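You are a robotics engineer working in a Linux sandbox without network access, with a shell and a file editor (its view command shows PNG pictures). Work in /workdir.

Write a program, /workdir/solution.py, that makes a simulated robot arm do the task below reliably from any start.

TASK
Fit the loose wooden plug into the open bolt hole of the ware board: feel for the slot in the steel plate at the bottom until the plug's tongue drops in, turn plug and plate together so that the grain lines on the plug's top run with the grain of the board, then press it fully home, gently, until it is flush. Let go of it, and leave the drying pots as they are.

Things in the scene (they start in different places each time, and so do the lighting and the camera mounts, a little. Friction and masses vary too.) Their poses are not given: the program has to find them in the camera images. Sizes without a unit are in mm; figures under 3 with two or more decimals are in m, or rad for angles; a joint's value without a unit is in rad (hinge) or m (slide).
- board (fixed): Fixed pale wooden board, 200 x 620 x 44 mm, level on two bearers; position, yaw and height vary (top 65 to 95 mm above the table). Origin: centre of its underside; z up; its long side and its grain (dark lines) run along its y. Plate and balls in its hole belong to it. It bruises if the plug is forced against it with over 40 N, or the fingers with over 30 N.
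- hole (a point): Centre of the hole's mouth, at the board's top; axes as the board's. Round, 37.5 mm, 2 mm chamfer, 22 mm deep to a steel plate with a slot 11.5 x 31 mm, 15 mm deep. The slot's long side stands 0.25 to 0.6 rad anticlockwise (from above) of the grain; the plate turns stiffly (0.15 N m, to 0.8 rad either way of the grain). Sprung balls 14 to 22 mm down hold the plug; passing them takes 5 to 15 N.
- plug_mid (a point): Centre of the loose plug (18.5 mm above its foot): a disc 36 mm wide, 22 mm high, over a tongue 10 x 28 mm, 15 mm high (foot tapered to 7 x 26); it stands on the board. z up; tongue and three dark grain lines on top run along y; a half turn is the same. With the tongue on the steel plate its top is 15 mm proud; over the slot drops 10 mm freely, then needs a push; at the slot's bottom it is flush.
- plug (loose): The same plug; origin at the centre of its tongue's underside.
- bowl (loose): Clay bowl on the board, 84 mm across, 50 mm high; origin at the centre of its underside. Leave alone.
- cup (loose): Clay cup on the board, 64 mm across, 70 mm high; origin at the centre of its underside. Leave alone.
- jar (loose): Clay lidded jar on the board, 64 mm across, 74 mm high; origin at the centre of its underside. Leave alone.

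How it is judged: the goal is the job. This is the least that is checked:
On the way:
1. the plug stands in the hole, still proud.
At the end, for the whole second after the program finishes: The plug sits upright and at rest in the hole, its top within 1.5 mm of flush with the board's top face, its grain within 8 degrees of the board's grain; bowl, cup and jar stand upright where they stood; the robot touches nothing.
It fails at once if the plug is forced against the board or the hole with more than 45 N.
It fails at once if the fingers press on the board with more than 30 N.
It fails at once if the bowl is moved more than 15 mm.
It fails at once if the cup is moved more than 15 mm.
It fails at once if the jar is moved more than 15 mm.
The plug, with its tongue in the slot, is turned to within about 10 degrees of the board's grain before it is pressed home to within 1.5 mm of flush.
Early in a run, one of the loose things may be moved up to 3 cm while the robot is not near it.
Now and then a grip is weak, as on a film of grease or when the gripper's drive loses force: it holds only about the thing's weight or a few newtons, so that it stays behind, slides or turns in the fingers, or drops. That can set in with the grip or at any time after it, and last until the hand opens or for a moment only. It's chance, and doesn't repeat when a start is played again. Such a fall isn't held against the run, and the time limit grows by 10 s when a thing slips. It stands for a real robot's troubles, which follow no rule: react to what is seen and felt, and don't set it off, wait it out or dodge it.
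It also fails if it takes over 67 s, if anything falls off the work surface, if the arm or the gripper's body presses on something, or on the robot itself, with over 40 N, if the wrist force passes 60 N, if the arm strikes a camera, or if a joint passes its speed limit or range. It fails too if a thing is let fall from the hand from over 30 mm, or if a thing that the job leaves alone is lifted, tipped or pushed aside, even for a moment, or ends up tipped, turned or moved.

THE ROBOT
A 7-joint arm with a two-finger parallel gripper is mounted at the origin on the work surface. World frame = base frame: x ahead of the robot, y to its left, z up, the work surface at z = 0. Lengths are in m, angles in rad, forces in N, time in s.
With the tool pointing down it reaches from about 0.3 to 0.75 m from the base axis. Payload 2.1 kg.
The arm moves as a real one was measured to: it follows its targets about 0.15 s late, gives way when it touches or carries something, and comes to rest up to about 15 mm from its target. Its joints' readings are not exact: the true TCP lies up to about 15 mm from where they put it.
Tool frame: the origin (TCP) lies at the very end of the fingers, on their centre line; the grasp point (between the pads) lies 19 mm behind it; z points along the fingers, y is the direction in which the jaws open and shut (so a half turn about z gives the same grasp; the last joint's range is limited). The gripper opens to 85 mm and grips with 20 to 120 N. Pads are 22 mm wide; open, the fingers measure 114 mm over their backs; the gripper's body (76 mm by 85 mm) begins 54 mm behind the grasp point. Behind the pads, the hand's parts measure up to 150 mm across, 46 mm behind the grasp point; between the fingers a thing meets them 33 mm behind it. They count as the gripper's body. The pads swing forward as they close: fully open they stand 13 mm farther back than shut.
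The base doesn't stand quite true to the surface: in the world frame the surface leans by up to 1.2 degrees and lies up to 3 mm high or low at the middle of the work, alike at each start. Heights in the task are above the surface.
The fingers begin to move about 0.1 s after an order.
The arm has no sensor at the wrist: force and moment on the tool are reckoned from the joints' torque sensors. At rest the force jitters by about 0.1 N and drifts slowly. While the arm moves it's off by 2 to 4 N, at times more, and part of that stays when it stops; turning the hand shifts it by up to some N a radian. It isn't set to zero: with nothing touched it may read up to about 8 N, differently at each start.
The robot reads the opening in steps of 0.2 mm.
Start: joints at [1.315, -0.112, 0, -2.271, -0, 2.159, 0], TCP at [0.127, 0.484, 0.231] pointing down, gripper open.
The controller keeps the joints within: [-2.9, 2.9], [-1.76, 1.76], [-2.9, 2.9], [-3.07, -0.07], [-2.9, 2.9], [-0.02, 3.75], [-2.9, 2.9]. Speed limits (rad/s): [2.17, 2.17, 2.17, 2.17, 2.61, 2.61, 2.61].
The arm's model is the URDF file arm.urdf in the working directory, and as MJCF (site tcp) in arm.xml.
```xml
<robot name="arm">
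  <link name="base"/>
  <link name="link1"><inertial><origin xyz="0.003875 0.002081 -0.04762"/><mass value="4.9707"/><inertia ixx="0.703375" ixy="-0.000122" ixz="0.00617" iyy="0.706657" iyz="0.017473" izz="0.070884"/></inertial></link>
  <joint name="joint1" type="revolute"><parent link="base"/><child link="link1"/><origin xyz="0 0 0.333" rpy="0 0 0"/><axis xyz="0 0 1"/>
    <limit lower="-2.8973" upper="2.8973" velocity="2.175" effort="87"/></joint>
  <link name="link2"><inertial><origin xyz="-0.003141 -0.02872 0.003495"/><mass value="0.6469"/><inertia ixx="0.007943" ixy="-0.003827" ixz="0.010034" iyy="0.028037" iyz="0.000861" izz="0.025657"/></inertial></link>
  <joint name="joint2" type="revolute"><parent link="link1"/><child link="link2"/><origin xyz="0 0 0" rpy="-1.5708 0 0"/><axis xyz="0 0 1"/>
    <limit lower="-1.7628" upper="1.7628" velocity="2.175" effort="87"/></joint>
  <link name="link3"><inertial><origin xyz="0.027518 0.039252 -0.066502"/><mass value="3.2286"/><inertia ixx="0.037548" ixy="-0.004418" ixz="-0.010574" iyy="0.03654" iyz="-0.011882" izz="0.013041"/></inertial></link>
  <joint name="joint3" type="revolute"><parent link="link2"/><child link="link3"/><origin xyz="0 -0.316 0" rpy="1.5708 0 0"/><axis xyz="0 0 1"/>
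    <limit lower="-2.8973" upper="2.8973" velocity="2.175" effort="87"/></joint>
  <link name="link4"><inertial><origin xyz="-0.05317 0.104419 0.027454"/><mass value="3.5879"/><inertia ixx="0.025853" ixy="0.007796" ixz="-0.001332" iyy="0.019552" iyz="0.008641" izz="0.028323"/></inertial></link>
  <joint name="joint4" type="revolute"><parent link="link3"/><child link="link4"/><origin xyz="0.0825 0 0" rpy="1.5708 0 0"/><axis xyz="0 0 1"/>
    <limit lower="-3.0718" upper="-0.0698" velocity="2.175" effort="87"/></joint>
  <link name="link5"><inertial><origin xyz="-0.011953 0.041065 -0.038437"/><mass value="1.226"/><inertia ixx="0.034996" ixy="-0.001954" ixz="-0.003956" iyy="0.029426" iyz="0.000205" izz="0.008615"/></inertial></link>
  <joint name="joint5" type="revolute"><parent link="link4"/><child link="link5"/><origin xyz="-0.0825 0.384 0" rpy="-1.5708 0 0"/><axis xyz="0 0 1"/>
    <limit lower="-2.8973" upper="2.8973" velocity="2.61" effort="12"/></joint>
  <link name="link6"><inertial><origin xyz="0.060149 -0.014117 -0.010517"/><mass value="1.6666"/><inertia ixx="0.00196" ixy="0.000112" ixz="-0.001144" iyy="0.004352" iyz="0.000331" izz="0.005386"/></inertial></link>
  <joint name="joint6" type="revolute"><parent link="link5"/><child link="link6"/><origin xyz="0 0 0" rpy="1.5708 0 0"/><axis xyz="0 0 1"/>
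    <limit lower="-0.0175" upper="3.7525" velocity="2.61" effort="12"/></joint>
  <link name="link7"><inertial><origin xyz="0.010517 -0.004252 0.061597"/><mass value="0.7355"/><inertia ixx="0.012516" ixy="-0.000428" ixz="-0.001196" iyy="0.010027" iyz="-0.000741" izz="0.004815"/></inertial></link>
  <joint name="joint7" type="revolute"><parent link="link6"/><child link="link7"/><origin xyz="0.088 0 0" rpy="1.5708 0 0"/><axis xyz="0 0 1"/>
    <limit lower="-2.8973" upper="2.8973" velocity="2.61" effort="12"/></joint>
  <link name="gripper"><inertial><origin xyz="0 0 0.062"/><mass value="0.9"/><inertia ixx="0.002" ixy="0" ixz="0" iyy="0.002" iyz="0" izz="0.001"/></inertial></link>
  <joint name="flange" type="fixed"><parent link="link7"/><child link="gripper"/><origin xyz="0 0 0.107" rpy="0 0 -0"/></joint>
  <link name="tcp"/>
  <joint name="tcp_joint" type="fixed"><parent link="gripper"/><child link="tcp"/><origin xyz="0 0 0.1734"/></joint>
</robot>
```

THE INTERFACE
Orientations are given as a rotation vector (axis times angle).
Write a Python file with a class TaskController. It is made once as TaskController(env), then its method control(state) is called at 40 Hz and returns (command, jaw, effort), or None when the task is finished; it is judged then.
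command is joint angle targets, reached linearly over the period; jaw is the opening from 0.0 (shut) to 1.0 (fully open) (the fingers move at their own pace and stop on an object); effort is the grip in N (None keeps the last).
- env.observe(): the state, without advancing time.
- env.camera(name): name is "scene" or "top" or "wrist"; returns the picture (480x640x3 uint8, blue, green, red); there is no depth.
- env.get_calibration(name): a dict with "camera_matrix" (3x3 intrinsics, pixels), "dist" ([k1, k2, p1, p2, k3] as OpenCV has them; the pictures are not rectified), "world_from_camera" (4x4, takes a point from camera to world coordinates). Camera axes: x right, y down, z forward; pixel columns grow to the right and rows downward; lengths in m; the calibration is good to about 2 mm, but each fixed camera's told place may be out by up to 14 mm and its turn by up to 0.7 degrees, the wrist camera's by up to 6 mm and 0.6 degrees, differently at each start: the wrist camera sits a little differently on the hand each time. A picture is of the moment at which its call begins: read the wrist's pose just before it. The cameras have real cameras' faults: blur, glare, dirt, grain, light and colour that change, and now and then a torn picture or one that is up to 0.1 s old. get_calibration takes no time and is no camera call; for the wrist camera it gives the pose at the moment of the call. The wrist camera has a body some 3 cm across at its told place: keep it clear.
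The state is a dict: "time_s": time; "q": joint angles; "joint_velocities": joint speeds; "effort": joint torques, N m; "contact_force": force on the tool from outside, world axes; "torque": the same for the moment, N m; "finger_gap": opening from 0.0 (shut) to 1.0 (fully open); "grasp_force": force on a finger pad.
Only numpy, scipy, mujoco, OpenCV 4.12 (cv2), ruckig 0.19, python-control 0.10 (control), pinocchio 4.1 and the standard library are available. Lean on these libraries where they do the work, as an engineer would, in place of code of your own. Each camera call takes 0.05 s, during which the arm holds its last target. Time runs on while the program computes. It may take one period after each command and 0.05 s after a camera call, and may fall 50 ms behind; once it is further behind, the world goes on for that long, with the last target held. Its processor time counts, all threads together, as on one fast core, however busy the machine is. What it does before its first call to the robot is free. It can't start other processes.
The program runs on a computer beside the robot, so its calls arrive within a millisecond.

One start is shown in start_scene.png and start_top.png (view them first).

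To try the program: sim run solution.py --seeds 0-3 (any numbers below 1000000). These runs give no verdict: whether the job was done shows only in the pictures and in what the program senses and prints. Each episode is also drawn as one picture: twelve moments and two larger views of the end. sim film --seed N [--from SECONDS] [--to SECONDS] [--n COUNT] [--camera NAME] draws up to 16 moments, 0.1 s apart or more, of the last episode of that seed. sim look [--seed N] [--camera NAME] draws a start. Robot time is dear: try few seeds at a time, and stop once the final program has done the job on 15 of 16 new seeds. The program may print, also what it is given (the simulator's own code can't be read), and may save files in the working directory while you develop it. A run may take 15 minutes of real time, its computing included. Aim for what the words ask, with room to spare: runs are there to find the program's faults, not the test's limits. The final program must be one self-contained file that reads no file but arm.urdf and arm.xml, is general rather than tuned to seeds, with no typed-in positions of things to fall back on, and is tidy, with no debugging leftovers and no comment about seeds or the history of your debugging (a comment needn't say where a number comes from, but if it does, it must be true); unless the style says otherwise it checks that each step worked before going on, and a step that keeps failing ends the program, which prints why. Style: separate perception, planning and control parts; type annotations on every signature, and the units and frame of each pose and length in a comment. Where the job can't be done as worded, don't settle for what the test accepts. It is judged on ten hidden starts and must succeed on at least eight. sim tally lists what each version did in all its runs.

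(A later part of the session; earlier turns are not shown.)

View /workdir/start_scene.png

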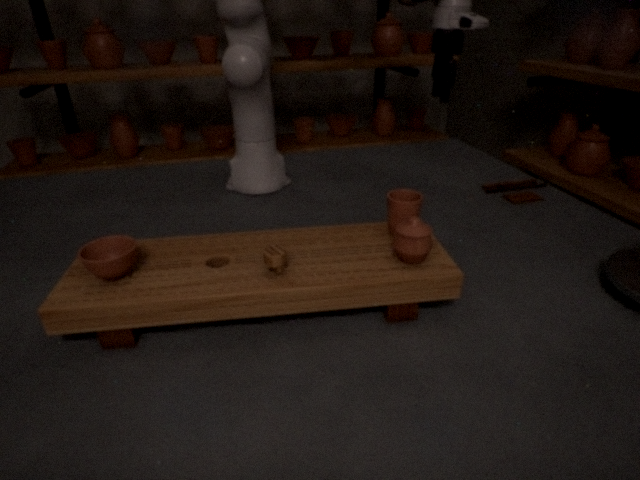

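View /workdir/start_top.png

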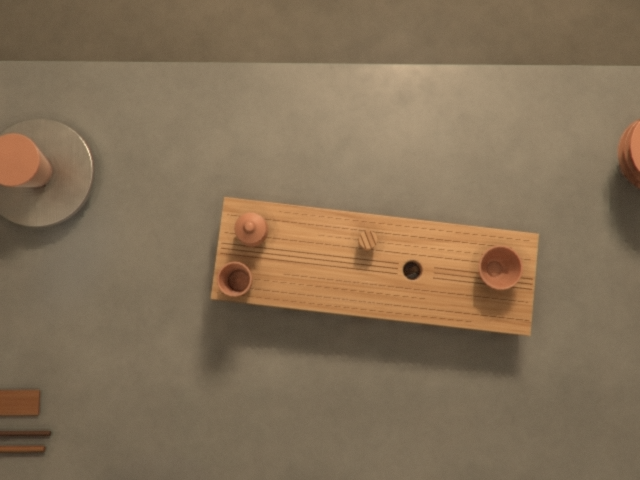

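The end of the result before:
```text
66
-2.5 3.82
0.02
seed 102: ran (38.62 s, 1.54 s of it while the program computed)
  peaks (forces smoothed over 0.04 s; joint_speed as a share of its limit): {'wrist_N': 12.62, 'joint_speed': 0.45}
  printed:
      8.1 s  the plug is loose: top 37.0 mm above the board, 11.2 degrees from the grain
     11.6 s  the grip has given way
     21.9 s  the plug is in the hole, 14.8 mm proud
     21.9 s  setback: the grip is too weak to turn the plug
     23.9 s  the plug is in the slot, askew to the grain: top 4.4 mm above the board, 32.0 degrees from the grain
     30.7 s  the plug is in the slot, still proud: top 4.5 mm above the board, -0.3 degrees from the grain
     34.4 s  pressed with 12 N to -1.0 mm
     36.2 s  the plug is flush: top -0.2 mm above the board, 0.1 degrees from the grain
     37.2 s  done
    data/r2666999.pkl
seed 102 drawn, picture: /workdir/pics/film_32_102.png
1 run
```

```bash
cd /workdir && python - <<'E'
import pickle,numpy as np
log,pics,_=pickle.load(open('data/r2666999.pkl','rb'))
last=-9
for l in log:
    if 10.5<l['time_s']<30 and l['time_s']-last>(0.1 if l['time_s']<12.2 else 0.8):
        last=l['time_s'];print(f"{last:.1f}:{l['grasp_force']:.1f}N/{l['finger_gap']*85:.1f}",end='  ')
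E
```

```bash
cd /workdir && sim run solution.py --seeds 200-203
```

```text
10.5:0.0N/56.0  10.7:0.0N/56.0  10.8:0.0N/56.0  10.9:0.0N/56.0  11.1:0.0N/50.1  11.2:35.1N/33.4  11.3:34.8N/33.4  11.4:14.6N/34.5  11.6:10.3N/34.9  11.7:10.3N/34.9  11.8:10.3N/34.9  12.0:10.3N/34.9  12.1:10.3N/34.9  12.9:10.3N/34.9  13.7:10.3N/34.9  14.5:10.3N/34.9  15.3:10.3N/34.9  16.2:10.3N/34.9  17.0:10.3N/34.9  17.8:10.3N/34.9  18.6:10.3N/34.9  19.4:10.3N/34.9  20.2:10.3N/34.9  21.1:10.3N/34.9  21.9:10.3N/34.9  22.7:0.0N/56.0  23.5:0.0N/56.0  24.3:0.0N/56.0  25.1:0.0N/56.0  25.9:0.0N/56.0  26.7:34.6N/32.1  27.6:34.8N/32.1  28.4:34.8N/32.1  29.2:0.0N/45.3  30.0:0.0N/56.0
```

```text
seed 200: ran (35.13 s, 1.46 s of it while the program computed)
  peaks (forces smoothed over 0.04 s; joint_speed as a share of its limit): {'wrist_N': 13.43, 'joint_speed': 0.45}
  printed:
      8.1 s  the plug is loose: top 37.0 mm above the board, -21.7 degrees from the grain
     21.5 s  the plug is in the hole, 15.7 mm proud
     23.8 s  the tongue dropped in, 17 degrees from the grain
     27.4 s  the plug is in the slot, still proud: top 4.7 mm above the board, -0.2 degrees from the grain
     31.0 s  pressed with 12 N to -0.6 mm
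     32.8 s  the plug is flush: top 0.0 mm above the board, -0.1 degrees from the grain
     33.8 s  done
seed 201: ran (34.76 s, 1.63 s of it while the program computed)
  peaks (forces smoothed over 0.04 s; joint_speed as a share of its limit): {'wrist_N': 12.66, 'joint_speed': 0.44}
  printed:
      8.3 s  the plug is loose: top 37.0 mm above the board, 7.4 degrees from the grain
     21.5 s  the plug is in the hole, 15.0 mm proud
     23.0 s  the tongue dropped in, 31 degrees from the grain
     27.1 s  the plug is in the slot, still proud: top 4.7 mm above the board, -0.7 degrees from the grain
     30.7 s  pressed with 12 N to -0.8 mm
     32.5 s  the plug is flush: top 0.0 mm above the board, 0.0 degrees from the grain
     33.5 s  done
seed 202: ran (36.47 s, 1.42 s of it while the program computed)
  peaks (forces smoothed over 0.04 s; joint_speed as a share of its limit): {'wrist_N': 12.36, 'joint_speed': 0.46}
  printed:
      8.1 s  the plug is loose: top 37.0 mm above the board, 57.9 degrees from the grain
     23.0 s  the plug is in the hole, 14.8 mm proud
     25.2 s  the tongue dropped in, 18 degrees from the grain
     28.8 s  the plug is in the slot, still proud: top 4.5 mm above the board, -0.4 degrees from the grain
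     32.4 s  pressed with 12 N to -0.6 mm
     34.2 s  the plug is flush: top -0.2 mm above the board, 0.0 degrees from the grain
     35.2 s  done
seed 203: ran (35.1 s, 1.62 s of it while the program computed)
  peaks (forces smoothed over 0.04 s; joint_speed as a share of its limit): {'wrist_N': 13.04, 'joint_speed': 0.45}
  printed:
      8.2 s  the plug is loose: top 37.0 mm above the board, -10.4 degrees from the grain
     21.8 s  the plug is in the hole, 15.3 mm proud
     23.4 s  the tongue dropped in, 29 degrees from the grain
     27.4 s  the plug is in the slot, still proud: top 4.7 mm above the board, -0.8 degrees from the grain
     31.0 s  pressed with 13 N to -1.1 mm
     32.8 s  the plug is flush: top 0.2 mm above the board, 0.0 degrees from the grain
     33.8 s  done
seed 200 drawn, picture: /workdir/pics/film_36_200.png
seed 201 drawn, picture: /workdir/pics/film_36_201.png
seed 202 drawn, picture: /workdir/pics/film_36_202.png
seed 203 drawn, picture: /workdir/pics/film_36_203.png
4 run
```

```bash
cd /workdir && sim run solution.py --seeds 204-207
```

```text
seed 204: ran (39.46 s, 2.96 s of it while the program computed)
  peaks (forces smoothed over 0.04 s; joint_speed as a share of its limit): {'wrist_N': 13.11, 'joint_speed': 0.44}
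  printed:
      8.0 s  the plug is loose: top 37.0 mm above the board, -39.2 degrees from the grain
     20.8 s  the plug is in the hole, 14.9 mm proud
     22.7 s  the tongue dropped in, 24 degrees from the grain
     27.3 s  setback: the plug is not where it was looked for
     30.2 s  the plug is in the slot, still proud: top 4.5 mm above the board, 2.0 degrees from the grain
     35.4 s  pressed with 13 N to -1.6 mm
     37.2 s  the plug is flush: top -0.4 mm above the board, -0.2 degrees from the grain
     38.2 s  done
seed 205: ran (35.36 s, 1.53 s of it while the program computed)
  peaks (forces smoothed over 0.04 s; joint_speed as a share of its limit): {'wrist_N': 12.78, 'joint_speed': 0.45}
  printed:
      8.2 s  the plug is loose: top 37.0 mm above the board, -69.8 degrees from the grain
     21.8 s  the plug is in the hole, 15.0 mm proud
     23.9 s  the tongue dropped in, 19 degrees from the grain
     27.6 s  the plug is in the slot, still proud: top 4.2 mm above the board, 1.9 degrees from the grain
     31.3 s  pressed with 13 N to -0.7 mm
     33.1 s  the plug is flush: top -0.5 mm above the board, 0.1 degrees from the grain
     34.1 s  done
seed 206: ran (36.23 s, 1.51 s of it while the program computed)
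  peaks (forces smoothed over 0.04 s; joint_speed as a share of its limit): {'wrist_N': 12.41, 'joint_speed': 0.45}
  printed:
      8.1 s  the plug is loose: top 37.0 mm above the board, 61.9 degrees from the grain
     22.8 s  the plug is in the hole, 15.0 mm proud
     24.6 s  the tongue dropped in, 27 degrees from the grain
     28.5 s  the plug is in the slot, still proud: top 4.6 mm above the board, 3.4 degrees from the grain
     32.2 s  pressed with 12 N to -0.8 mm
     34.0 s  the plug is flush: top 0.1 mm above the board, 2.3 degrees from the grain
     34.9 s  done
seed 207: ran (35.52 s, 1.52 s of it while the program computed)
  peaks (forces smoothed over 0.04 s; joint_speed as a share of its limit): {'wrist_N': 13.07, 'joint_speed': 0.46}
  printed:
      8.1 s  the plug is loose: top 37.0 mm above the board, -36.8 degrees from the grain
     22.1 s  the plug is in the hole, 16.3 mm proud
     24.2 s  the tongue dropped in, 21 degrees from the grain
     27.8 s  the plug is in the slot, still proud: top 4.7 mm above the board, 1.2 degrees from the grain
     31.4 s  pressed with 14 N to 0.3 mm
     33.2 s  the plug is flush: top -0.2 mm above the board, -0.3 degrees from the grain
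     34.2 s  done
seed 204 drawn, picture: /workdir/pics/film_40_204.png
seed 205 drawn, picture: /workdir/pics/film_40_205.png
seed 206 drawn, picture: /workdir/pics/film_40_206.png
seed 207 drawn, picture: /workdir/pics/film_40_207.png
4 run
```

```bash
cd /workdir && sim run solution.py --seeds 208-211
```

View /workdir/pics/film_40_204.png

```text
seed 208: ran (37.52 s, 1.37 s of it while the program computed)
  peaks (forces smoothed over 0.04 s; joint_speed as a share of its limit): {'wrist_N': 12.74, 'joint_speed': 0.43}
  printed:
      8.0 s  the plug is loose: top 37.0 mm above the board, 76.7 degrees from the grain
     23.9 s  the plug is in the hole, 14.6 mm proud
     26.3 s  the tongue dropped in, 16 degrees from the grain
     29.8 s  the plug is in the slot, still proud: top 4.6 mm above the board, 1.8 degrees from the grain
     33.5 s  pressed with 13 N to -0.9 mm
     35.3 s  the plug is flush: top -0.1 mm above the board, -0.0 degrees from the grain
     36.2 s  done
seed 209: ran (35.63 s, 1.56 s of it while the program computed)
  peaks (forces smoothed over 0.04 s; joint_speed as a share of its limit): {'wrist_N': 12.83, 'joint_speed': 0.46}
  printed:
      8.1 s  the plug is loose: top 37.0 mm above the board, 36.1 degrees from the grain
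     21.9 s  the plug is in the hole, 15.6 mm proud
     24.1 s  the tongue dropped in, 19 degrees from the grain
     27.8 s  the plug is in the slot, still proud: top 4.5 mm above the board, 0.1 degrees from the grain
     31.5 s  pressed with 13 N to -0.7 mm
     33.3 s  the plug is flush: top -0.2 mm above the board, -1.0 degrees from the grain
     34.3 s  done
seed 210: ran (34.18 s, 1.33 s of it while the program computed)
  peaks (forces smoothed over 0.04 s; joint_speed as a share of its limit): {'wrist_N': 12.81, 'joint_speed': 0.44}
  printed:
      8.0 s  the plug is loose: top 37.0 mm above the board, -6.7 degrees from the grain
     21.1 s  the plug is in the hole, 15.1 mm proud
     22.1 s  the tongue dropped in, 37 degrees from the grain
     26.5 s  the plug is in the slot, still proud: top 4.6 mm above the board, -0.5 degrees from the grain
     30.1 s  pressed with 12 N to -0.4 mm
     31.9 s  the plug is flush: top -0.2 mm above the board, -0.2 degrees from the grain
     32.9 s  done
seed 211: ran (39.66 s, 1.71 s of it while the program computed)
  peaks (forces smoothed over 0.04 s; joint_speed as a share of its limit): {'wrist_N': 12.83, 'joint_speed': 0.47}
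  printed:
      8.4 s  the plug is loose: top 37.0 mm above the board, 11.0 degrees from the grain
     12.0 s  the grip has given way
     21.2 s  the plug is in the hole, 15.9 mm proud
     21.2 s  setback: the grip is too weak to turn the plug
     23.1 s  the plug is in the hole, on the plate: top 15.3 mm above the board, 37.5 degrees from the grain
     28.5 s  the tongue dropped in, 18 degrees from the grain
     31.9 s  the plug is in the slot, still proud: top 4.5 mm above the board, 3.5 degrees from the grain
     35.6 s  pressed with 13 N to -1.0 mm
     37.4 s  the plug is flush: top -0.1 mm above the board, 2.4 degrees from the grain
     38.4 s  done
seed 208 drawn, picture: /workdir/pics/film_44_208.png
seed 209 drawn, picture: /workdir/pics/film_44_209.png
seed 210 drawn, picture: /workdir/pics/film_44_210.png
seed 211 drawn, picture: /workdir/pics/film_44_211.png
4 run
```

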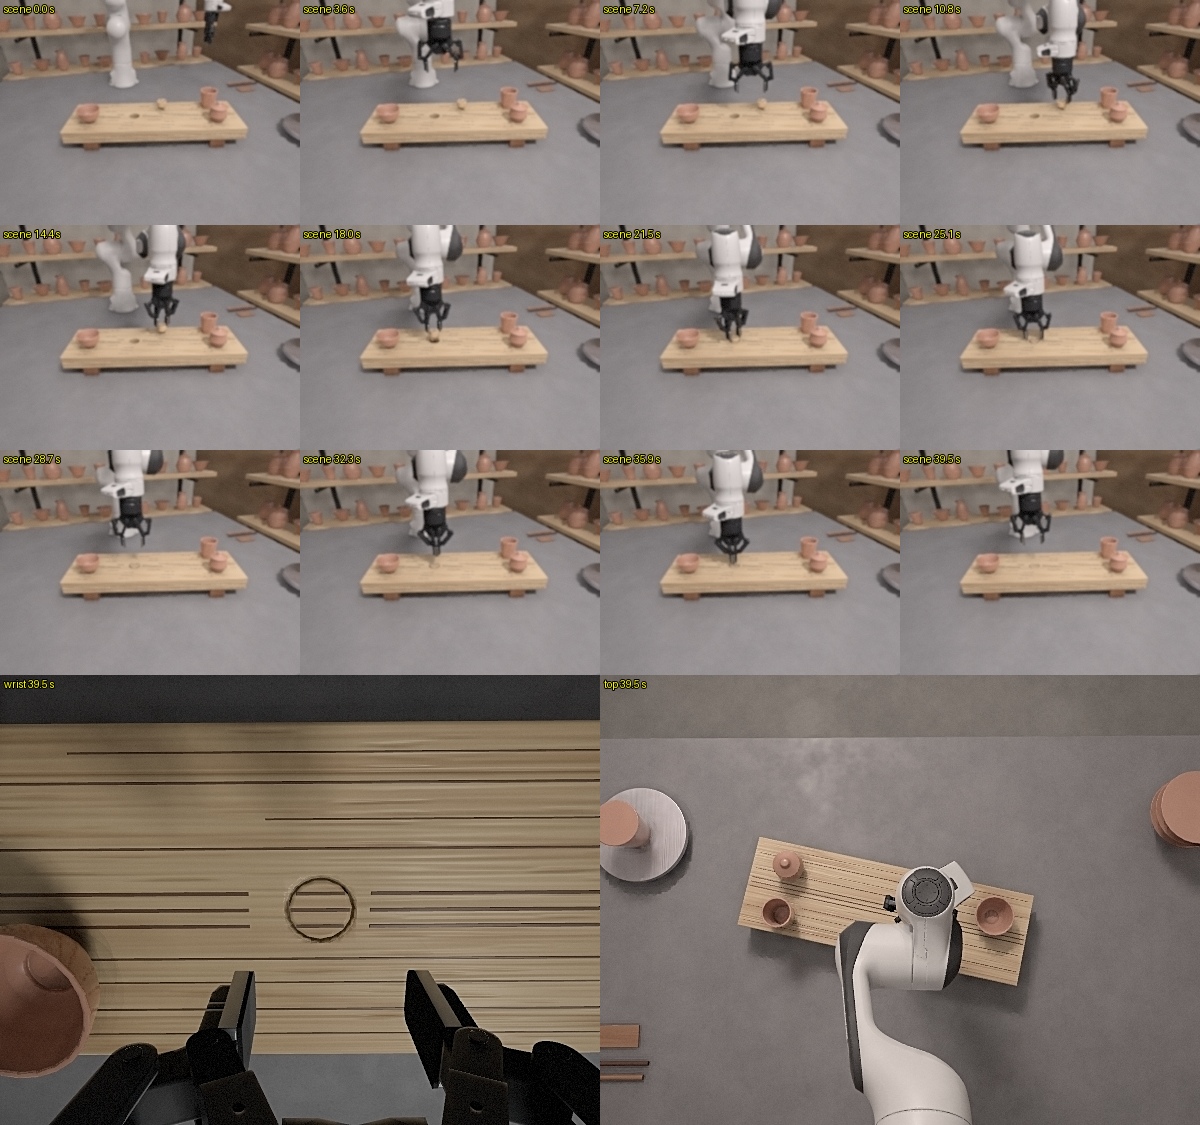

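```bash
cd /workdir && sim run solution.py --seeds 212-215; sim tally
```

```text
seed 212: ran (32.14 s, 1.42 s of it while the program computed)
  peaks (forces smoothed over 0.04 s; joint_speed as a share of its limit): {'wrist_N': 13.38, 'joint_speed': 0.46}
  printed:
      8.1 s  the plug is loose: top 37.0 mm above the board, 23.2 degrees from the grain
     18.7 s  the plug is in the hole, 16.6 mm proud
     20.7 s  the tongue dropped in, 22 degrees from the grain
     24.4 s  the plug is in the slot, still proud: top 4.6 mm above the board, -0.9 degrees from the grain
     28.0 s  pressed with 13 N to -1.0 mm
     29.9 s  the plug is flush: top -0.1 mm above the board, -0.0 degrees from the grain
     30.8 s  done
seed 213: ran (42.91 s, 2.01 s of it while the program computed)
  peaks (forces smoothed over 0.04 s; joint_speed as a share of its limit): {'wrist_N': 12.74, 'joint_speed': 0.46}
  printed:
      8.1 s  the plug is loose: top 37.0 mm above the board, -71.0 degrees from the grain
     13.0 s  the grip has given way
     13.3 s  the plug has moved in the fingers by 4.0 mm and 8 degrees
     13.3 s  setback: the plug has slid down to the board
     15.4 s  the plug is loose: top 37.0 mm above the board, -63.8 degrees from the grain
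     29.4 s  the plug is in the hole, 15.2 mm proud
     31.4 s  the tongue dropped in, 22 degrees from the grain
     35.2 s  the plug is in the slot, still proud: top 4.1 mm above the board, 1.4 degrees from the grain
     38.8 s  pressed with 12 N to -0.3 mm
     40.6 s  the plug is flush: top -0.7 mm above the board, 0.3 degrees from the grain
     41.6 s  done
seed 214: ran (37.08 s, 1.41 s of it while the program computed)
  peaks (forces smoothed over 0.04 s; joint_speed as a share of its limit): {'wrist_N': 13.13, 'joint_speed': 0.47}
  printed:
      8.1 s  the plug is loose: top 37.0 mm above the board, -82.5 degrees from the grain
     23.7 s  the plug is in the hole, 15.1 mm proud
     25.5 s  the tongue dropped in, 26 degrees from the grain
     29.4 s  the plug is in the slot, still proud: top 4.8 mm above the board, 0.4 degrees from the grain
     33.0 s  pressed with 15 N to -0.4 mm
     34.8 s  the plug is flush: top -0.0 mm above the board, -0.0 degrees from the grain
     35.8 s  done
seed 215: ran (42.39 s, 6.12 s of it while the program computed)
  peaks (forces smoothed over 0.04 s; joint_speed as a share of its limit): {'wrist_N': 1.29, 'joint_speed': 0.46}
  printed:
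      8.2 s  the plug is loose: top 37.0 mm above the board, 13.6 degrees from the grain
      9.8 s  setback: the plug is not where it was looked for
     11.5 s  the plug is loose: top 37.0 mm above the board, 13.9 degrees from the grain
     14.1 s  setback: the plug is not where it was looked for
     15.9 s  the plug is loose: top 37.0 mm above the board, 14.0 degrees from the grain
     18.1 s  setback: the plug is not where it was looked for
     20.3 s  setback: the plug is not where it was looked for
     23.3 s  the plug is loose: top 37.0 mm above the board, 13.6 degrees from the grain
     24.8 s  setback: the plug is not where it was looked for
     26.5 s  the plug is loose: top 37.0 mm above the board, 13.7 degrees from the grain
     27.8 s  setback: the plug is not where it was looked for
     29.6 s  the plug is loose: top 37.0 mm above the board, 13.8 degrees from the grain
     30.8 s  setback: the plug is not where it was looked for
     32.5 s  the plug is loose: top 37.0 mm above the board, 13.8 degrees from the grain
     33.8 s  setback: the plug is not where it was looked for
     35.5 s  the plug is loose: top 37.0 mm above the board, 13.8 degrees from the grain
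     36.8 s  setback: the plug is not where it was looked for
     38.5 s  the plug is loose: top 37.0 mm above the board, 13.7 degrees from the grain
     39.8 s  setback: the plug is not where it was looked for
     41.1 s  giving up: the steps keep failing
seed 212 drawn, picture: /workdir/pics/film_48_212.png
seed 213 drawn, picture: /workdir/pics/film_48_213.png
seed 214 drawn, picture: /workdir/pics/film_48_214.png
seed 215 drawn, picture: /workdir/pics/film_48_215.png
4 run
version 1, dev/p0.py: 1 runs, on seeds 0; peak wrist force 0 N, highest fall 0 mm, largest shift of a thing to be left alone 0 mm
version 2, dev/p1.py: 2 runs, on seeds 0-1; peak wrist force 2 N, highest fall 0 mm, largest shift of a thing to be left alone 0 mm
version 3, dev/touch.py: 3 runs, on seeds 0; peak wrist force 8 N, highest fall 2 mm, largest shift of a thing to be left alone 0 mm
version 4, dev/rec.py: 2 runs, on seeds 0-1; peak wrist force 10 N, highest fall 8 mm, largest shift of a thing to be left alone 0 mm
version 5, dev/rec.py: 14 runs, on seeds 0-5,9-14,102; peak wrist force 23 N, highest fall 2 mm, largest shift of a thing to be left alone 0 mm
version 6, dev/topple.py: 2 runs, on seeds 3-4; peak wrist force 3 N, highest fall 1 mm, largest shift of a thing to be left alone 0 mm
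version 7, dev/drop.py: 3 runs, on seeds 6-8; peak wrist force 20 N, highest fall 12 mm, largest shift of a thing to be left alone 0 mm
version 8, dev/retry.py: 1 runs, on seeds 10; peak wrist force 1 N, highest fall 0 mm, largest shift of a thing to be left alone 0 mm
version 9, solution.py: 4 runs, on seeds 100-103; peak wrist force 13 N, highest fall 5 mm, largest shift of a thing to be left alone 0 mm
version 10, solution.py as it stands: 16 runs, on seeds 200-215; peak wrist force 13 N, highest fall 1 mm, largest shift of a thing to be left alone 0 mm
```

```bash
cd /workdir && python - <<'E'
import glob,cv2,numpy as np
Z=[]
for s in range(200,216):
    im=cv2.imread(glob.glob(f'pics/film_*_{s}.png')[0])[675+130:675+340,140:520].copy()
    cv2.putText(im,str(s),(5,25),0,.8,(0,255,0),2);Z.append(cv2.resize(im,None,fx=1.25,fy=1.25))
cv2.imwrite('m.png',np.vstack([np.hstack(Z[k:k+4]) for k in range(0,16,4)]))
E
sim film --seed 215 --from 8 --to 14 --n 6 --camera wrist
```

View /workdir/m.png

```text
picture: /workdir/pics/part_4_215.png
```

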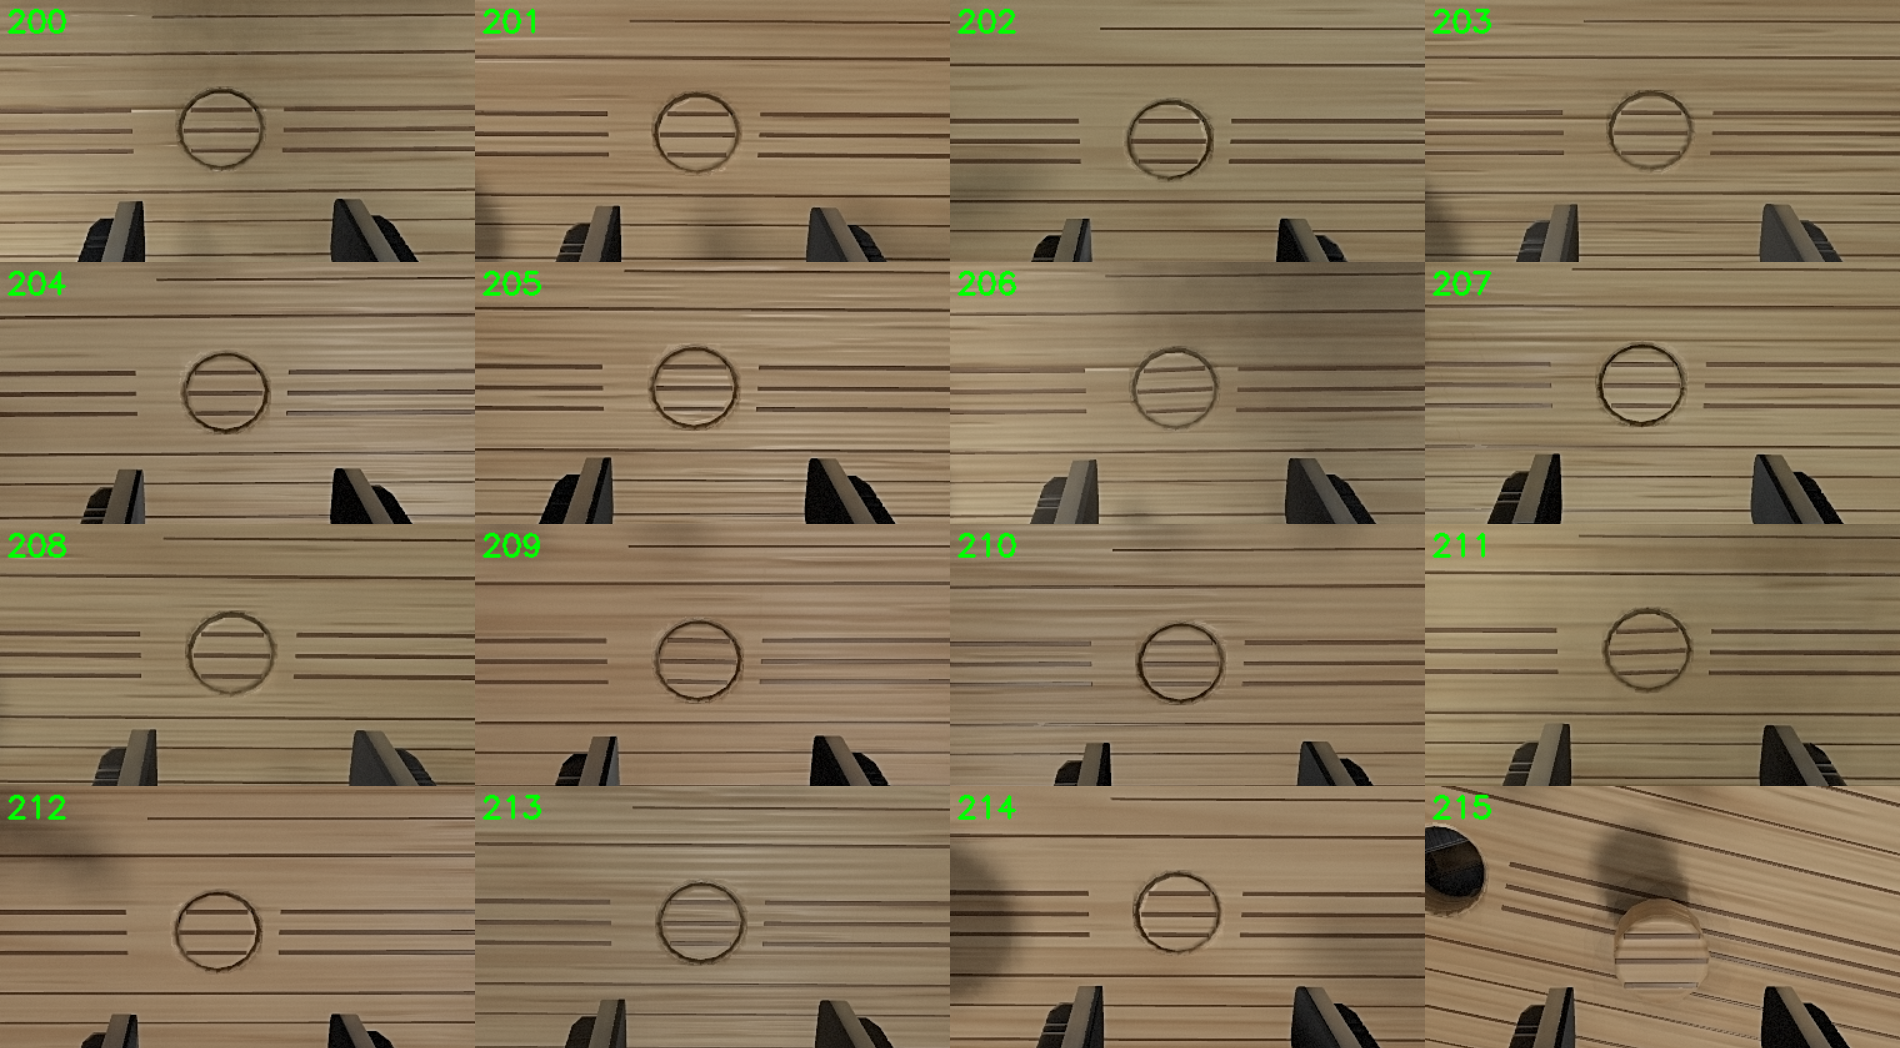

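View /workdir/pics/part_4_215.png

```bash
cd /workdir && grep -niE "seed|debug|todo" solution.py; grep -n "open(\|from_xml_path\|print(" solution.py; awk 'length>100' solution.py | wc -l; rm -f m.png.tmp; sim tally | tail -1
```

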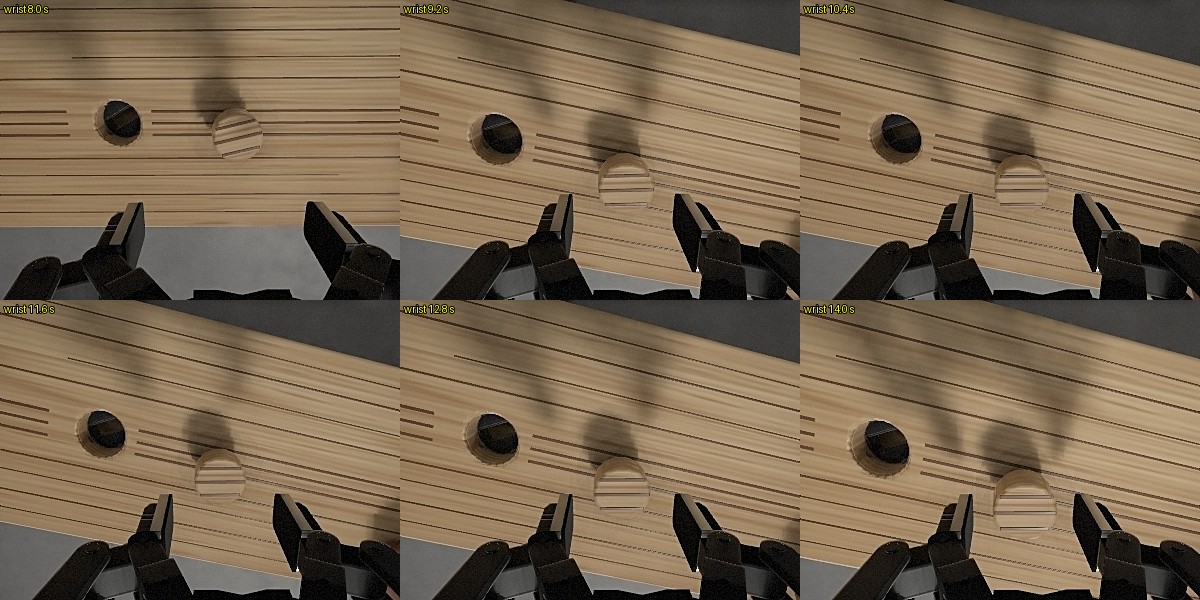

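```text
680:        self.model = mujoco.MjModel.from_xml_path("arm.xml")
979:        print(f"{self.robot.state['time_s']:5.1f} s  {text}")
0
version 10, solution.py as it stands: 16 runs, on seeds 200-215; peak wrist force 13 N, highest fall 1 mm, largest shift of a thing to be left alone 0 mm
```

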